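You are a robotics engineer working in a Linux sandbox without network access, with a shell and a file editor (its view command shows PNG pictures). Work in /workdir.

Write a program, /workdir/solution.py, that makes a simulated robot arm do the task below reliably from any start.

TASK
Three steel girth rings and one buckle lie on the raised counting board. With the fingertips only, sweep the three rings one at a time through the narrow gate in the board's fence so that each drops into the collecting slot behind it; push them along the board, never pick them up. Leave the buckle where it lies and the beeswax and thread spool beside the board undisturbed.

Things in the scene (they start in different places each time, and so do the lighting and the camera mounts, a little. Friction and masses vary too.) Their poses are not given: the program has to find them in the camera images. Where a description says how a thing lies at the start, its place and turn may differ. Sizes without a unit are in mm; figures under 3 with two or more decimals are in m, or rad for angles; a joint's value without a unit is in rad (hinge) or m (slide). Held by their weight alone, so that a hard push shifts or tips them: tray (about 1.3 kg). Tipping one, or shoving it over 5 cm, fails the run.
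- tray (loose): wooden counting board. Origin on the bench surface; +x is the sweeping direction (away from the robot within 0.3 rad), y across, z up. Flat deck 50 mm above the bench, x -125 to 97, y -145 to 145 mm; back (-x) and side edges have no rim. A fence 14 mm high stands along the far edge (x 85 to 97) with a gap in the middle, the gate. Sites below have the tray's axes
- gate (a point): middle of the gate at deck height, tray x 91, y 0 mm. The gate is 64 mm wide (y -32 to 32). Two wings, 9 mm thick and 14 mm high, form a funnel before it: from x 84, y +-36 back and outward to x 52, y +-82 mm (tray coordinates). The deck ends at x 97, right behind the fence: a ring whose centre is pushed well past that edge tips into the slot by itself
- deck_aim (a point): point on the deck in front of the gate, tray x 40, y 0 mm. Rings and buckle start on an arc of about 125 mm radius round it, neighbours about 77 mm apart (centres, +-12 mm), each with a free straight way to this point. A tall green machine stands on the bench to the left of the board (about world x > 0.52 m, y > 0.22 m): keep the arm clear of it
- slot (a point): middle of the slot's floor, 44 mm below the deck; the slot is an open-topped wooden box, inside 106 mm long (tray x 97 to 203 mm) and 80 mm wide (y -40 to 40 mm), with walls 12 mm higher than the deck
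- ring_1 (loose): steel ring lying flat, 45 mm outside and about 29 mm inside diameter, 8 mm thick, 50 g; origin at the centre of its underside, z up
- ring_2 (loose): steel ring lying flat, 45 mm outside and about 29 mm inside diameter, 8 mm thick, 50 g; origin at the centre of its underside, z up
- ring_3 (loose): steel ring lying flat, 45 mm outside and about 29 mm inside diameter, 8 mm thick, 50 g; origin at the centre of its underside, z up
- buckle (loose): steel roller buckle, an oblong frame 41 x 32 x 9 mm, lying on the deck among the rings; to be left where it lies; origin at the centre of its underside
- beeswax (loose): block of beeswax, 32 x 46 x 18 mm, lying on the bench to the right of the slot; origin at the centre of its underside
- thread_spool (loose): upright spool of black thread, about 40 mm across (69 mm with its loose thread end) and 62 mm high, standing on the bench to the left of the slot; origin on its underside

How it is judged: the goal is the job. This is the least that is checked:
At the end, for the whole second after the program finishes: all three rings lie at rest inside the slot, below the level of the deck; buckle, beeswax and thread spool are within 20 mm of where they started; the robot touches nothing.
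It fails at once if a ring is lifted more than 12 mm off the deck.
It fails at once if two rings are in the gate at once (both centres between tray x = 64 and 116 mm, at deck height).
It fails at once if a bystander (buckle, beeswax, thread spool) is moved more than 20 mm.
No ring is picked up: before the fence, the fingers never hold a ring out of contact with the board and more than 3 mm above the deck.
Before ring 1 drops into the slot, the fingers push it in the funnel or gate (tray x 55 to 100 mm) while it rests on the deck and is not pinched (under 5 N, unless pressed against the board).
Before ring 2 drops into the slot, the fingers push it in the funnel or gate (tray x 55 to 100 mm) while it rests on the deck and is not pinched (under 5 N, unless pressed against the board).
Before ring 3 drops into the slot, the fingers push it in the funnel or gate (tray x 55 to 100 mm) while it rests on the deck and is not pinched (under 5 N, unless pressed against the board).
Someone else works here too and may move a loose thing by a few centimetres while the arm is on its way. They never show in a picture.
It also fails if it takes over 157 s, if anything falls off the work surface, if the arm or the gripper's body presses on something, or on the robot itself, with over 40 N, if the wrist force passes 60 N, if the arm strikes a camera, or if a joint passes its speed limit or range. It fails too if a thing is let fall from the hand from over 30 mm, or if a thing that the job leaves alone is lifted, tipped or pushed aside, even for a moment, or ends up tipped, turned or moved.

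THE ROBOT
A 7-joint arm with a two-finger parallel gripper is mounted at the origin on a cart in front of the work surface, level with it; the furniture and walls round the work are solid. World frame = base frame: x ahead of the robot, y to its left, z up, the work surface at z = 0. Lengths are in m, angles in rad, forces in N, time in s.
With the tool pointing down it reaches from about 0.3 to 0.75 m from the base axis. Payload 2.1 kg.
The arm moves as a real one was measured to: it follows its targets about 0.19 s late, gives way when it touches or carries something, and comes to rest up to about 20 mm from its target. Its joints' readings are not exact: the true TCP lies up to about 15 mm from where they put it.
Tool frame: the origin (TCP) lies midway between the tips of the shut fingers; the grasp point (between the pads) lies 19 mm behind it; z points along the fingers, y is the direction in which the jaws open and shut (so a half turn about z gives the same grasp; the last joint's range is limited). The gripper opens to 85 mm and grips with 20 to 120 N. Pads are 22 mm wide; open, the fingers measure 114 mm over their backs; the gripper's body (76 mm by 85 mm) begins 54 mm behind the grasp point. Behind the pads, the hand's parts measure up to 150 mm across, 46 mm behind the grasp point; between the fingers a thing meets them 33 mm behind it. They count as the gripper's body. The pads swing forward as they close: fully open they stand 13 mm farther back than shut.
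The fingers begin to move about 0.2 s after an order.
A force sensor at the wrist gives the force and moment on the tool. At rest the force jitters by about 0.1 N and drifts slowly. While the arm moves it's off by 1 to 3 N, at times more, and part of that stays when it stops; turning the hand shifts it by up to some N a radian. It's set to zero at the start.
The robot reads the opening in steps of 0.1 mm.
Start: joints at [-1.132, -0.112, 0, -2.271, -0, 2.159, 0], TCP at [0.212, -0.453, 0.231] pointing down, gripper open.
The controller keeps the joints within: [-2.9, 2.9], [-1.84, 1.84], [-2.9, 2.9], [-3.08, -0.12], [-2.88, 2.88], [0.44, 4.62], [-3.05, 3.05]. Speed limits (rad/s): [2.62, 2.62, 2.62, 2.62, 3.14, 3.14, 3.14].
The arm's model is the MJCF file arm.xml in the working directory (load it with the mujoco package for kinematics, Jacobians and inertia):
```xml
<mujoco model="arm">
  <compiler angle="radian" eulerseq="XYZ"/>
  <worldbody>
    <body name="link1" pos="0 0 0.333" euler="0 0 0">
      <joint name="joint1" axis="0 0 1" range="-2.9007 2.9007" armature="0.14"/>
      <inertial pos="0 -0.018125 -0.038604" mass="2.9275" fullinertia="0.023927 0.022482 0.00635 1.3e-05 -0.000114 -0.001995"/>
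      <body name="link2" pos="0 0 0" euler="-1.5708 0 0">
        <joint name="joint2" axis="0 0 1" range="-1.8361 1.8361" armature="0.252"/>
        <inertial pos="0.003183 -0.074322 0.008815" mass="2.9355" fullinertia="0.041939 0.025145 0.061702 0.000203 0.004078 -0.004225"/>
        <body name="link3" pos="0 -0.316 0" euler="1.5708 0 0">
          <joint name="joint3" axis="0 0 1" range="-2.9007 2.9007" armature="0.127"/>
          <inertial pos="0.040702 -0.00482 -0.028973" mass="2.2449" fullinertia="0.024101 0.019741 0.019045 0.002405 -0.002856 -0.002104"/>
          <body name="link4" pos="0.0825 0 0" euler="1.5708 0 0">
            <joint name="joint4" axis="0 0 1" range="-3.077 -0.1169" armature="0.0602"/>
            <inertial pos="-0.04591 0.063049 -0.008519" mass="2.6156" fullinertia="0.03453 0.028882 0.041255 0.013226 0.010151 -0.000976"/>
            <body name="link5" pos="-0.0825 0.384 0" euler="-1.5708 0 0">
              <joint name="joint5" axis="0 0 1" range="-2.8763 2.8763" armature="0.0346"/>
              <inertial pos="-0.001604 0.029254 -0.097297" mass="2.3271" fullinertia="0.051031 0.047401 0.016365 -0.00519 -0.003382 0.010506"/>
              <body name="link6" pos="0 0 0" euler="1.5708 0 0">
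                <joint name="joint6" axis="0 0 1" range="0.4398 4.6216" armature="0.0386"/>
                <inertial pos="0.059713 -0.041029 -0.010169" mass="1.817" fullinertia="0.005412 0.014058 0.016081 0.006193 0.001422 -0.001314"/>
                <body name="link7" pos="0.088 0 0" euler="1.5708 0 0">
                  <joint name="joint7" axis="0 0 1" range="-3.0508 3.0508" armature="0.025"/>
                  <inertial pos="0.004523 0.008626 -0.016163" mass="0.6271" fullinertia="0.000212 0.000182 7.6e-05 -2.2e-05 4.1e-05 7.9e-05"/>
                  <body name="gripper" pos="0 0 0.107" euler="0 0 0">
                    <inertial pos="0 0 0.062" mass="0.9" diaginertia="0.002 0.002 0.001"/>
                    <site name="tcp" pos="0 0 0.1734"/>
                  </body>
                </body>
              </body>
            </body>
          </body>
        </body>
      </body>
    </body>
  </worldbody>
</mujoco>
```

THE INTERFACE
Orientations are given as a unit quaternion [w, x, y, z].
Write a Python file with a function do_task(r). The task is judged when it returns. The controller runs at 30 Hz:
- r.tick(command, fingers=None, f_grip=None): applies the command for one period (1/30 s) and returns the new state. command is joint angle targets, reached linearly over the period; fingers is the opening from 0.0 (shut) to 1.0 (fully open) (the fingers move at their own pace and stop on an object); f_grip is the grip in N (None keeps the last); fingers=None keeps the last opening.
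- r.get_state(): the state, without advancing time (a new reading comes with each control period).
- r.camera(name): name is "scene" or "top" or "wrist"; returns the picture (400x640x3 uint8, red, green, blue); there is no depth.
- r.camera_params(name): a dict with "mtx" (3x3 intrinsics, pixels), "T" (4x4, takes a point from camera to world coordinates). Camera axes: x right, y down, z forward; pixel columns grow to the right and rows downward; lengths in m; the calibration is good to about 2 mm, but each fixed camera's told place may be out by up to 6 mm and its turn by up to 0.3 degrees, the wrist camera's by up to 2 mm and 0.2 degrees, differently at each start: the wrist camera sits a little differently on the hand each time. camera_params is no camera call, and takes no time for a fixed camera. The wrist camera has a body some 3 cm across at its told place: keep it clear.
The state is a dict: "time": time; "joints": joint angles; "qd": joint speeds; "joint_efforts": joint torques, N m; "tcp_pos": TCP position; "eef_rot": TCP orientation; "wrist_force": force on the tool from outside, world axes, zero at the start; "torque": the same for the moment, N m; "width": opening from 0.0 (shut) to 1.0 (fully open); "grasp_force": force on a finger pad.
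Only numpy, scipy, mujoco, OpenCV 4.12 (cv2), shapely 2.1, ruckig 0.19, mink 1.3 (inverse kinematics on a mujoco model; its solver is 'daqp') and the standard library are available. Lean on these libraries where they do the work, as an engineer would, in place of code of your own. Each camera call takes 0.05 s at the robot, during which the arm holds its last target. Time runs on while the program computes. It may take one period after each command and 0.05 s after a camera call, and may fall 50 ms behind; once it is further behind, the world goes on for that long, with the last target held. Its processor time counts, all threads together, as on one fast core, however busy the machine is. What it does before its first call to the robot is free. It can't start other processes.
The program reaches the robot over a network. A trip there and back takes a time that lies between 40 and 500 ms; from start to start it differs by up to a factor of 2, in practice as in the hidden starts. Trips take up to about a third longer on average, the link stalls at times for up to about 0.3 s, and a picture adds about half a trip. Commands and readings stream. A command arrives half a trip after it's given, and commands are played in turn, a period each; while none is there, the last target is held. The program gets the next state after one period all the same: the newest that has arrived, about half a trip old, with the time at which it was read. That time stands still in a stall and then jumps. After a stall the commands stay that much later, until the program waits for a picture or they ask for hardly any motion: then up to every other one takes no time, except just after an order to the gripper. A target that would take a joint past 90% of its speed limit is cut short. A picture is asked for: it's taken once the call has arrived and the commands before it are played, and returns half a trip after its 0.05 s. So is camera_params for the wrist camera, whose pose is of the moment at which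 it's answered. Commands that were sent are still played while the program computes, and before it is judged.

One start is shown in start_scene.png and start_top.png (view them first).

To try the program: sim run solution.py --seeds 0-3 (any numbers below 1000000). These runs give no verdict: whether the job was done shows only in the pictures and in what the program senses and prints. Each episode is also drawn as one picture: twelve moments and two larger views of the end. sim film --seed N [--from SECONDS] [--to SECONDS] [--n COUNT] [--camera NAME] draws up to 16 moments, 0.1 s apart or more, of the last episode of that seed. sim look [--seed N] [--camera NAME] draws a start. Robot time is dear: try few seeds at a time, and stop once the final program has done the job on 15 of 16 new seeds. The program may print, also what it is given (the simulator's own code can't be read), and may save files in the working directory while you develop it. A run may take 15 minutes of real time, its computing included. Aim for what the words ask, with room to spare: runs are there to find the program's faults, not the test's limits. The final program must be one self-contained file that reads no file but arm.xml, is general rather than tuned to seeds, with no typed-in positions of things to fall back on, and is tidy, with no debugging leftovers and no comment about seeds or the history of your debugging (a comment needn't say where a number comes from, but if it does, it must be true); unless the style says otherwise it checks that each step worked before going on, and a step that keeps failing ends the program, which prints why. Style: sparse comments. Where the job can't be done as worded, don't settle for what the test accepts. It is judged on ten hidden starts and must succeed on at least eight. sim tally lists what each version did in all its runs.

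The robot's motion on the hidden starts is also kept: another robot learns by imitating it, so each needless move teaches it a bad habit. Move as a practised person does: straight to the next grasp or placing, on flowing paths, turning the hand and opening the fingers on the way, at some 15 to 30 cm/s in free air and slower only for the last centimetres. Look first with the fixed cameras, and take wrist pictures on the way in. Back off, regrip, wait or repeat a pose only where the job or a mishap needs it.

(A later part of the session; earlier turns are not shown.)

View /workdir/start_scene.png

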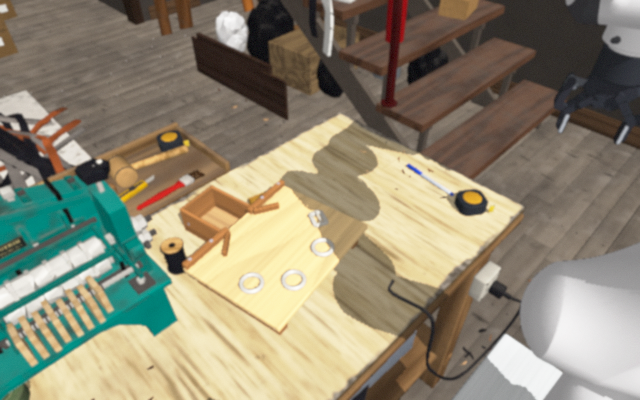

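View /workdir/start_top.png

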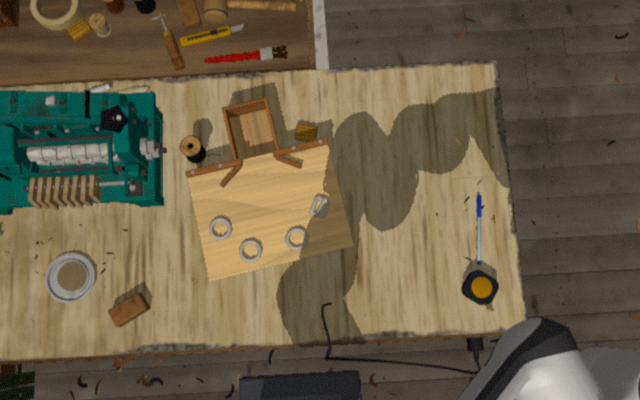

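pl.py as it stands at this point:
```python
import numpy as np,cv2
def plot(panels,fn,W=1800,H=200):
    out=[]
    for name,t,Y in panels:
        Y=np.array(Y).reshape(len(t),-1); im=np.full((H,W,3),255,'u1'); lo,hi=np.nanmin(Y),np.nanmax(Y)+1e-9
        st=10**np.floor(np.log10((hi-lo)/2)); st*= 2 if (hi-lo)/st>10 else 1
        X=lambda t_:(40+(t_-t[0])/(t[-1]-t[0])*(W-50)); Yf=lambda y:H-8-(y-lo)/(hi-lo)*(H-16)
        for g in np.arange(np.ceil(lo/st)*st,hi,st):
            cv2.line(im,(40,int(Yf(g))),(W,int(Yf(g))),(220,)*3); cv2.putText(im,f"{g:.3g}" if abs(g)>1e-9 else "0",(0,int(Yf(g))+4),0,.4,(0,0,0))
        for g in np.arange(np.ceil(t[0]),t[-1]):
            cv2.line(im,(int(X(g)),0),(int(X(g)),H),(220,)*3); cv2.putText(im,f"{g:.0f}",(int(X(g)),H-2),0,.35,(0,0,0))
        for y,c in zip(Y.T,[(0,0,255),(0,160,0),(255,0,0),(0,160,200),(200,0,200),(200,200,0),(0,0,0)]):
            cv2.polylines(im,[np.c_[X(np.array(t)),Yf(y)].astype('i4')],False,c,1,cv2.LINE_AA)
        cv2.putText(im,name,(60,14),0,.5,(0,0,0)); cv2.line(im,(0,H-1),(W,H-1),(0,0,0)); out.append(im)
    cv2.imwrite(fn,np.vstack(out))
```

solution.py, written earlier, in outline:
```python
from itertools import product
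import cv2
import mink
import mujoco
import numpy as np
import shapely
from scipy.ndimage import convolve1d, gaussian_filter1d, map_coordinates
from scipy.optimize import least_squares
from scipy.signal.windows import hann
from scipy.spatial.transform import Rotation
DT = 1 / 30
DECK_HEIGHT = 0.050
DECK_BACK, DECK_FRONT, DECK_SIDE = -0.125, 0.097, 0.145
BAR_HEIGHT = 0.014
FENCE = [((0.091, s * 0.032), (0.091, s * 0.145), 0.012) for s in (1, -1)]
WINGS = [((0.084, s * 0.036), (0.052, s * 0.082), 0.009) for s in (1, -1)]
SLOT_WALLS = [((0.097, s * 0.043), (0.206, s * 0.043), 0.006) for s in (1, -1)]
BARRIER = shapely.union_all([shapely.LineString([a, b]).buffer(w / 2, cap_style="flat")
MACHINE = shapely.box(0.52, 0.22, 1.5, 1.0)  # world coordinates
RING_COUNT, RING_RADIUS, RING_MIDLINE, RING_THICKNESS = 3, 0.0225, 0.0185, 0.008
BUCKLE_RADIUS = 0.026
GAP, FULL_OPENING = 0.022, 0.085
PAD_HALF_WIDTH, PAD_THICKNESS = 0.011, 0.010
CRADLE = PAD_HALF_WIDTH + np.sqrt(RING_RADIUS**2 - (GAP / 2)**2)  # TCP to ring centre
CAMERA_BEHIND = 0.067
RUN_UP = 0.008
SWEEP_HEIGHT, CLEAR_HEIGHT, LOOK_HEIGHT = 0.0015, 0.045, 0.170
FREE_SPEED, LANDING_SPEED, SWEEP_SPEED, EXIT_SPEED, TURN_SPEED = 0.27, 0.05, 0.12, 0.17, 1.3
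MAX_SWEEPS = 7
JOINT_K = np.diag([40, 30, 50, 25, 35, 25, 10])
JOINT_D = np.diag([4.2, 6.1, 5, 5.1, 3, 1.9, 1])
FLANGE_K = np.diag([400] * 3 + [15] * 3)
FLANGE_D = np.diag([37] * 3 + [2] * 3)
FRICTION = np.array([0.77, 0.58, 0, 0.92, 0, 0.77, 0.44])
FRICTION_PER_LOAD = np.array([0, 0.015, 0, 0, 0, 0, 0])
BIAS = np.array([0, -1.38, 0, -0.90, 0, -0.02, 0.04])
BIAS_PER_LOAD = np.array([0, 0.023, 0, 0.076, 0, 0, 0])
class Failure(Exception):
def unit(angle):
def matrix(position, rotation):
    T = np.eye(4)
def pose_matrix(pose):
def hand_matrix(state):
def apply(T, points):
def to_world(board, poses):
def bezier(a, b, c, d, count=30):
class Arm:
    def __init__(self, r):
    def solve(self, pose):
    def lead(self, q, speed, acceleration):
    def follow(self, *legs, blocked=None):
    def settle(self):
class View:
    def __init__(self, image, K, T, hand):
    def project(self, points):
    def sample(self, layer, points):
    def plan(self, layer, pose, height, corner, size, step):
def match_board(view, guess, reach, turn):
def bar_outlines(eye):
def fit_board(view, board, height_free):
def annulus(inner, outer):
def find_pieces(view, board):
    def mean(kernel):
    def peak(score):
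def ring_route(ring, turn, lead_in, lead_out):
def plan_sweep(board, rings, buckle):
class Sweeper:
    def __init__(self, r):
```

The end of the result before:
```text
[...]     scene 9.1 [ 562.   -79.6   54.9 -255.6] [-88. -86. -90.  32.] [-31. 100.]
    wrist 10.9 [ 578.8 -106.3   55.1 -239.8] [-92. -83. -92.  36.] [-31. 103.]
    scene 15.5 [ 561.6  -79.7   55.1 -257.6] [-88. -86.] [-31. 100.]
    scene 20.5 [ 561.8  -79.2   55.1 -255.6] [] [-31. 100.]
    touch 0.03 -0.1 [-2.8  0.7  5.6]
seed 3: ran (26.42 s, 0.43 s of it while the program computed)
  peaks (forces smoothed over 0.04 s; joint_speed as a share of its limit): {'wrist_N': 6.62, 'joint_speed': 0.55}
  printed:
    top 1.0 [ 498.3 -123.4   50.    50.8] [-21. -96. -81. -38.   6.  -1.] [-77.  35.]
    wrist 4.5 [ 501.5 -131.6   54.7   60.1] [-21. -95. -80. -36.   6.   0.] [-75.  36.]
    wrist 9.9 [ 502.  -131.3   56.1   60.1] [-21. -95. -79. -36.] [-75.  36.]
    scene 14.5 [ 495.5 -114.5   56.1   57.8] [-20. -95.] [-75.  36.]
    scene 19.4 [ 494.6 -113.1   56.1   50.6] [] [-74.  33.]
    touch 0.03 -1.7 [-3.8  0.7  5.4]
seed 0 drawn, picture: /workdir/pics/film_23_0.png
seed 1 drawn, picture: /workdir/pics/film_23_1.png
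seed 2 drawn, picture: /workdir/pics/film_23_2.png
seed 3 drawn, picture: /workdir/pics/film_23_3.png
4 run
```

```bash
cd /workdir; cat > a7.py <<'E'
from solution import *
from pl import plot
import pickle,glob,os,sys
F=sorted(glob.glob('runs/*'),key=os.path.getmtime)[-int(sys.argv[1]):]
P=[];I=[]
for f in F:
    d=pickle.load(open(f,'rb'));L=d['log'][:d['n']];Ti=np.linalg.inv(pose_matrix(d['board']))
    des=apply(Ti,np.array([l[1][:3] for l in L]));p=apply(Ti,np.array([l[2]['tcp_pos'] for l in L]));t=np.array([l[2]['time'] for l in L])
    dz=np.vstack([np.linspace(a,b,20) for a,b in zip(des[:-1],des[1:])])
    E=[]
    for i in range(len(p)):
        w=dz[max(0,i-40)*20:i*20+1];e=p[i]-w;E.append(e[np.argmin((e**2).sum(1))])
    Fo=np.array([l[2]['wrist_force'] for l in L])
    if len(P)<8: P+=[(f+' z, x/10, y/10',t,np.c_[np.minimum(p[:,2]*1000,15),p[:,:2]*100]),('err',t,np.clip(np.array(E)*1000,-6,6)),('F',t,Fo)]
    I.append(d['pics'][-1][2])
plot(P,'p.png')
while len(I)%4:I.append(I[0]*0)
cv2.imwrite('m_w.png',np.vstack([np.hstack([x[:,130:570] for x in I[i:i+4]]) for i in range(0,len(I),4)])[...,::-1])
E
python a7.py 4
```

View /workdir/p.png

View /workdir/m_w.png

View /workdir/pics/film_23_1.png

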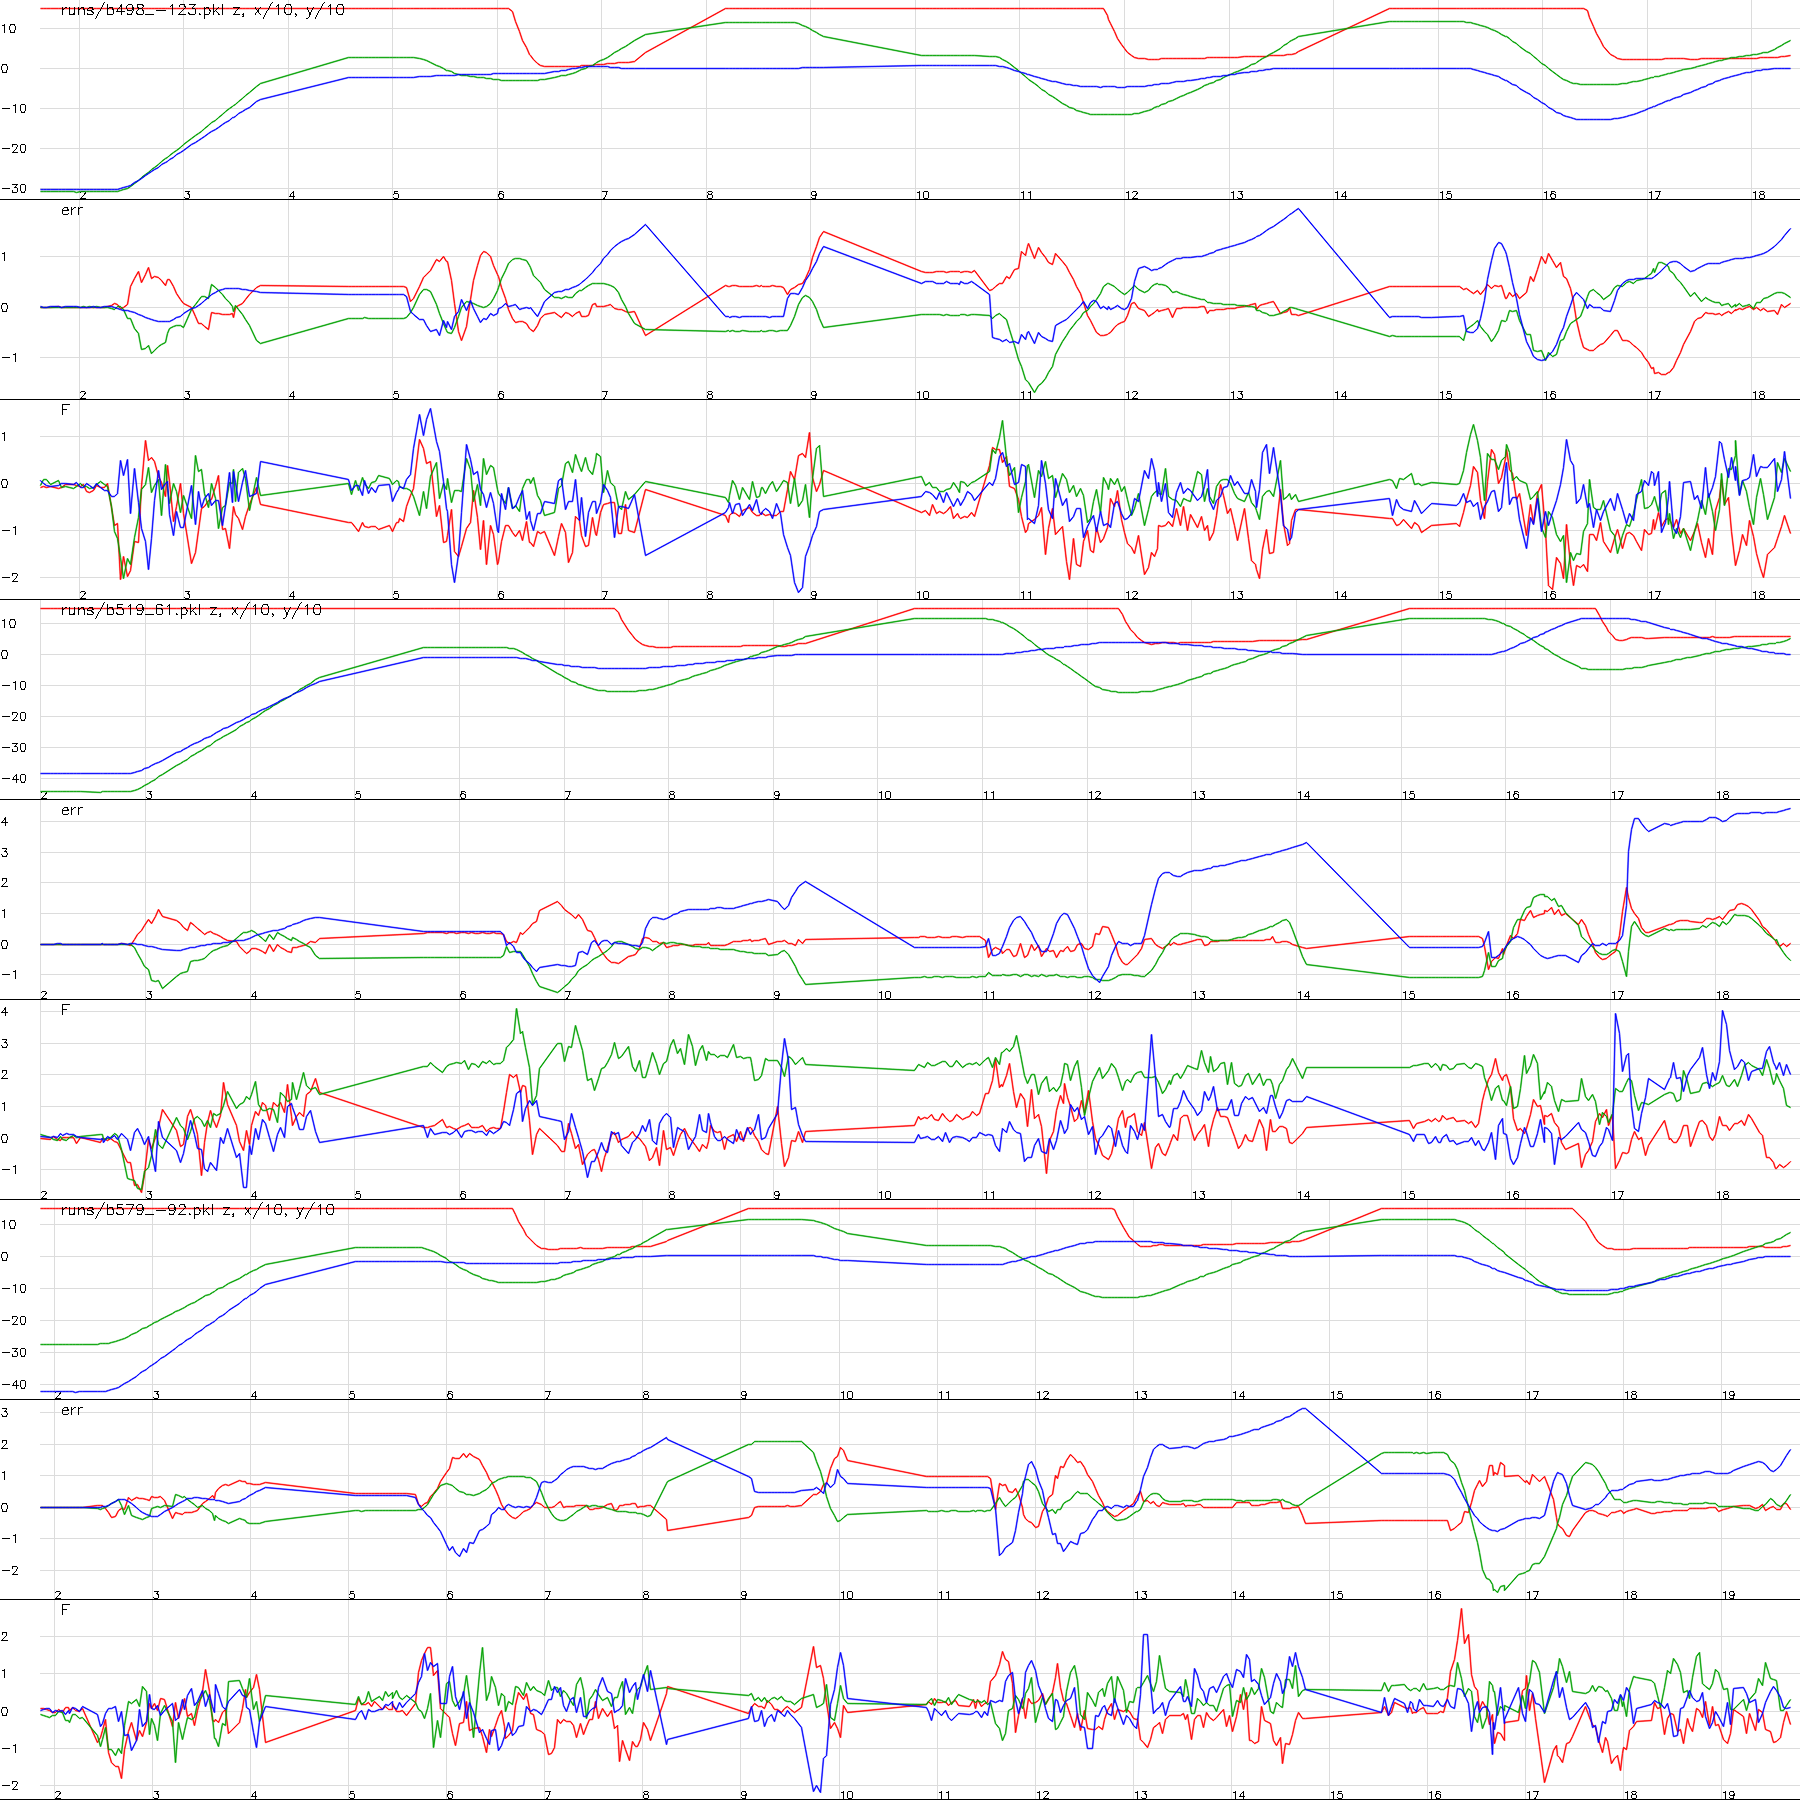

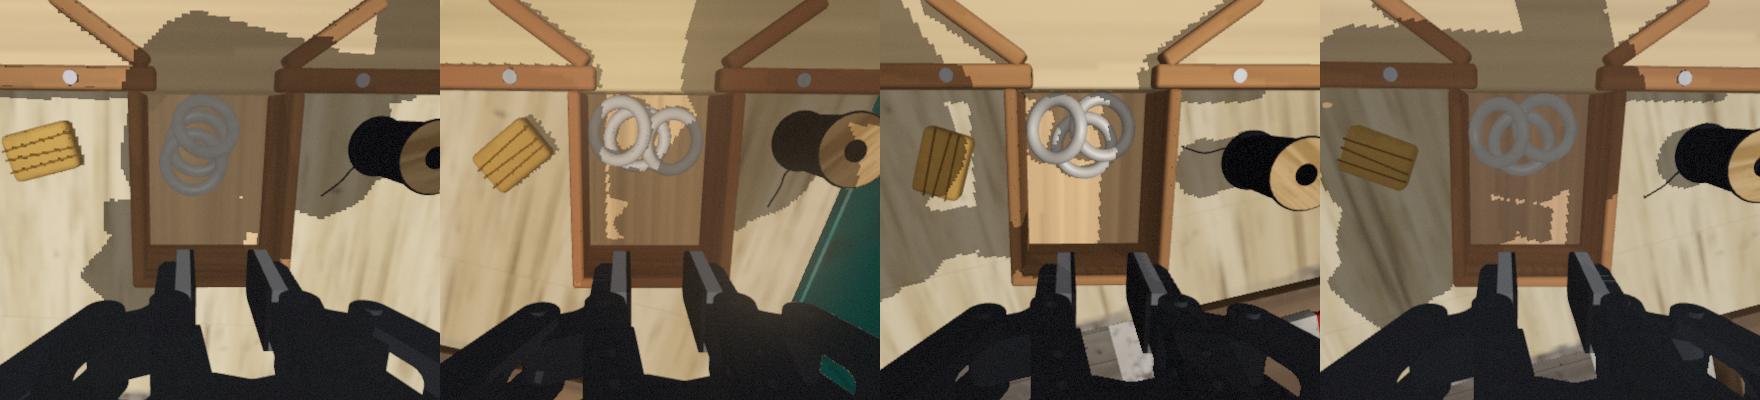

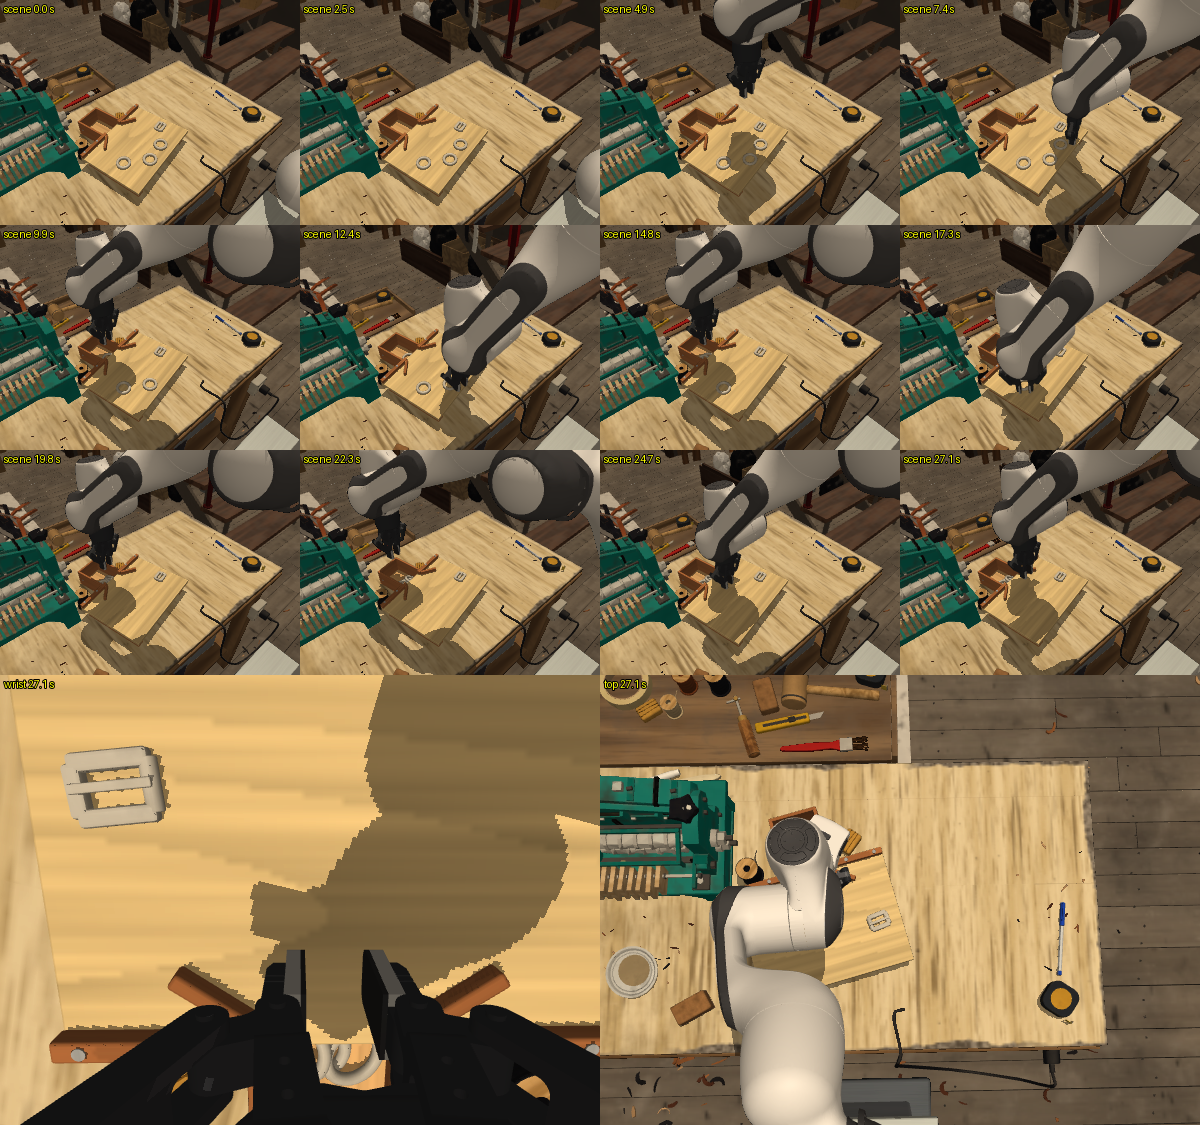

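```bash
cd /workdir; cat > a8.py <<'E'
from solution import *
import pickle,glob,os,sys
np.set_printoptions(precision=1,suppress=True,linewidth=200)
F=sorted(glob.glob('runs/*'),key=os.path.getmtime)[-4:]
for f in F:
    d=pickle.load(open(f,'rb'));Ti=np.linalg.inv(pose_matrix(d['board']));print(f)
    L=d['log'][d['n']:];p=apply(Ti,np.array([l[2]['tcp_pos'] for l in L]))*1000;k=p[:,2]<8
    print(p[k,2][:36]);print(np.array([l[2]['wrist_force'][2] for l in L])[k][:36])
    if '519' in f:
        for l in d['log'][:d['n']]:
            s=l[2]
            if 16.9<s['time']<17.6 or 12.4<s['time']<12.9: print(round(s['time'],2),apply(Ti,s['tcp_pos'])*1000,s['wrist_force'],s['torque']*100,s['width']*85,s['grasp_force'])
E
python a8.py; sim film --seed 1 --from 16.8 --to 19.2 --n 12 --camera wrist
```

```text
runs/b498_-123.pkl
[ 7.2  5.6  4.9  4.2  3.4  3.1  3.1  2.5  1.8  1.1  0.5 -0.3 -0.9 -1.4 -1.7 -1.7 -1.7 -1.7 -1.7 -1.7 -1.7 -1.7 -1.7 -1.7 -1.7 -1.7 -1.7 -1.7 -1.7 -1.7 -1.7 -1.7 -1.7 -1.7 -1.7 -1.7]
[-0.3 -0.1 -0.1 -0.4 -0.  -0.1 -0.1  0.   0.  -0.4 -0.1 -0.3 -0.2 -0.1  8.2  5.7  5.3  5.2  5.7  5.6  5.6  5.3  5.5  5.5  5.3  5.4  5.4  5.4  5.5  5.4  5.3  5.4  5.5  5.4  5.4  5.4]
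runs/b519_61.pkl
[ 7.1  6.2  5.4  4.7  0.8  0.1 -0.1 -0.3 -0.2 -0.2 -0.2 -0.2 -0.2 -0.2 -0.2 -0.2 -0.2 -0.2 -0.2 -0.2 -0.2 -0.2 -0.2 -0.2 -0.2 -0.2 -0.2 -0.2 -0.2 -0.2 -0.2 -0.2 -0.2 -0.2 -0.2 -0.2]
[ 0.  -0.  -0.   0.  -0.1  0.2  0.9  7.9  6.4  5.3  5.8  6.   5.9  5.9  5.8  5.9  6.   6.1  6.   6.   6.2  6.1  6.2  6.2  6.   6.1  6.2  6.2  6.1  6.   6.1  6.2  6.2  6.2  6.1  6.2]
12.42 [-122.    39.4    8.2] [0.7 1.8 0.4] [4.1 1.4 3.6] 22.06118266978923 0.0
12.45 [-121.8   39.4    6.7] [0.8 2.  0.2] [4.2 2.7 3.5] 22.06118266978923 0.0
12.48 [-121.6   39.4    5.5] [ 0.2  2.1 -0.1] [4.6 4.3 3.7] 22.06118266978923 0.0
12.52 [-121.2   39.3    4.5] [0.1 2.1 0.5] [4.  5.6 3.5] 22.06118266978923 0.0
12.55 [-120.5   39.2    3.8] [0.5 1.9 0.2] [4.4 6.3 3.1] 22.06118266978923 0.0
12.62 [-118.1   38.7    3.2] [-1.   1.9  3.3] [ 7.  41.1  5.2] 22.06118266978923 1.6312912678768043
12.65 [-116.    38.4    3.4] [-0.3  2.   1.9] [ 5.  19.7  3.5] 22.06118266978923 0.6822252068377566
12.68 [-113.7   38.     3.7] [-0.2  1.8  0.7] [ 3.6 12.4  3.8] 22.06118266978923 0.10902803837780084
12.72 [-111.2   37.6    3.8] [-0.5  1.4  0.7] [ 3.6 13.8  3.7] 22.06118266978923 0.08315470096476929
12.75 [-108.3   37.1    3.8] [-0.6  1.5  0.5] [ 4.3 13.   3.6] 22.06118266978923 0.07219615060876095
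12.78 [-105.    36.4    3.8] [-0.2  1.8  0.3] [ 5.3 13.6  3.6] 22.06118266978923 0.11190169969268027
12.79 [-104.2   36.2    3.8] [-0.1  1.7  0.4] [ 5.4 12.1  3.6] 22.06118266978923 0.13259432295853912
12.82 [-100.6   35.5    3.7] [0.1 2.  0.9] [ 5.7 13.8  4. ] 22.06118266978923 0.32608473375148606
12.86 [-96.9  34.6   3.7] [-0.1  2.1  0.9] [ 6.  16.9  4.3] 22.06118266978923 0.5671401753534155
12.89 [-93.   33.7   3.7] [0.6 1.9 1.2] [ 5.9 16.6  4. ] 22.06118266978923 0.612388805639057
16.93 [-49.8 117.5  10.6] [ 0.6  0.8 -0.1] [5.5 1.  2. ] 22.06118266978923 0.0
16.96 [-49.8 117.5   8.7] [0.9 0.7 0.3] [ 5.2 -3.1  0.8] 22.06118266978923 0.0
16.98 [-49.7 117.5   7.5] [0.4 0.5 0.3] [ 3.6 -1.5  1.1] 22.06118266978923 0.0
17.02 [-49.5 117.5   6.1] [ 0.7  0.8 -0.1] [ 5.4 -1.8  2.2] 22.06118266978923 0.0
17.05 [-49.4 117.4   4.9] [-1.   1.6  3.9] [30.7 35.   3.1] 22.06118266978923 2.463562214329613
17.08 [-48.8 117.2   4.5] [-0.7  1.5  3.3] [26.5 24.6  2.8] 22.06118266978923 1.9204090084531344
17.12 [-48.  116.8   4.6] [-0.5  1.5  2.1] [14.3 20.7  2.2] 22.06118266978923 1.0698520322330296
17.15 [-47.  116.1   4.8] [-0.5  1.8  2.6] [12.7 25.2  2.1] 22.06118266978923 1.3271182446624152
17.18 [-46.  115.3   5.1] [-0.4  1.9  2.7] [18.6 25.   2.4] 22.06118266978923 1.4803424302954227
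17.18 [-46.  115.3   5.1] [-0.4  1.9  2.7] [18.6 25.   2.4] 22.06118266978923 1.4803424302954227
17.18 [-46.  115.3   5.1] [-0.4  1.9  2.7] [18.6 25.   2.4] 22.06118266978923 1.4803424302954227
17.18 [-46.  115.3   5.1] [-0.4  1.9  2.7] [18.6 25.   2.4] 22.06118266978923 1.4803424302954227
17.18 [-46.  115.3   5.1] [-0.4  1.9  2.7] [18.6 25.   2.4] 22.06118266978923 1.4803424302954227
17.2 [-45.  114.2   5.4] [-0.1  1.8  1. ] [17.3  6.4  2.3] 22.06118266978923 0.5671875435453444
17.23 [-43.7 112.5   5.6] [0.2 1.3 0.3] [13.1  4.3  1.8] 22.06118266978923 0.11713896310538985
17.27 [-42.4 110.3   5.6] [-0.   0.9  0.2] [12.1  6.3  0.8] 22.06118266978923 0.14598400899558328
17.3 [-40.9 107.8   5.4] [0.  1.1 0.8] [15.4 11.3  1.7] 22.06118266978923 0.5401569986133836
17.33 [-39.  104.9   5.3] [-0.5  1.1  1.3] [21.6 15.9  1.8] 22.06118266978923 1.1195056528231362
17.37 [-36.8 102.    5.2] [-0.2  1.1  1.9] [22.8 16.9  2.8] 22.06118266978923 1.329519703576807
17.52 [-26.1  87.7   5.4] [0.6 1.4 1.5] [15.7  9.8  2. ] 22.06118266978923 0.8361178501267733
17.57 [-22.6  82.9   5.4] [-0.   1.4  1.9] [18.5 12.   2.2] 22.06118266978923 1.0621544482364698
17.57 [-22.   82.1   5.4] [-0.   1.5  1.9] [17.9 12.2  2.8] 22.06118266978923 1.083440394995705
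runs/b579_-92.pkl
[ 7.1  5.9  5.1  4.3  3.4  2.6  1.8  1.   0.2 -0.2 -0.2 -0.1 -0.1 -0.1 -0.1 -0.1 -0.1 -0.1 -0.1 -0.1 -0.1 -0.1 -0.1 -0.1 -0.1 -0.1 -0.1 -0.1 -0.1 -0.1 -0.1 -0.1 -0.1 -0.1 -0.1 -0.1]
[-0.1  0.1  0.2  0.2  0.4  0.1  0.1  0.3  0.4 13.  13.   6.1  5.1  5.1  5.5  5.1  5.2  5.3  5.4  5.4  5.4  5.5  5.5  5.5  5.5  5.6  5.6  5.7  5.7  5.5  5.7  5.6  5.6  5.7  5.6  5.6]
runs/b549_-171.pkl
[ 7.3  6.6  5.9  3.8  2.9  2.1  1.2  0.6 -0.2 -0.1 -0.1 -0.1 -0.1 -0.1 -0.1 -0.1 -0.1 -0.1 -0.1 -0.1 -0.1 -0.1 -0.1 -0.1 -0.1 -0.1 -0.2 -0.2 -0.2 -0.2 -0.1 -0.2 -0.1 -0.1 -0.2 -0.1]
[ 0.3  0.5  0.4  0.1  0.   0.4 -0.   0.   9.2  4.4  6.   4.9  4.9  5.1  5.3  5.4  5.4  5.5  5.4  5.4  5.4  5.5  5.7  5.6  5.6  5.6  5.6  5.7  5.7  5.7  5.5  5.7  5.5  5.7  5.6  5.7]
picture: /workdir/pics/part_0_1.png
```

View /workdir/pics/part_0_1.png

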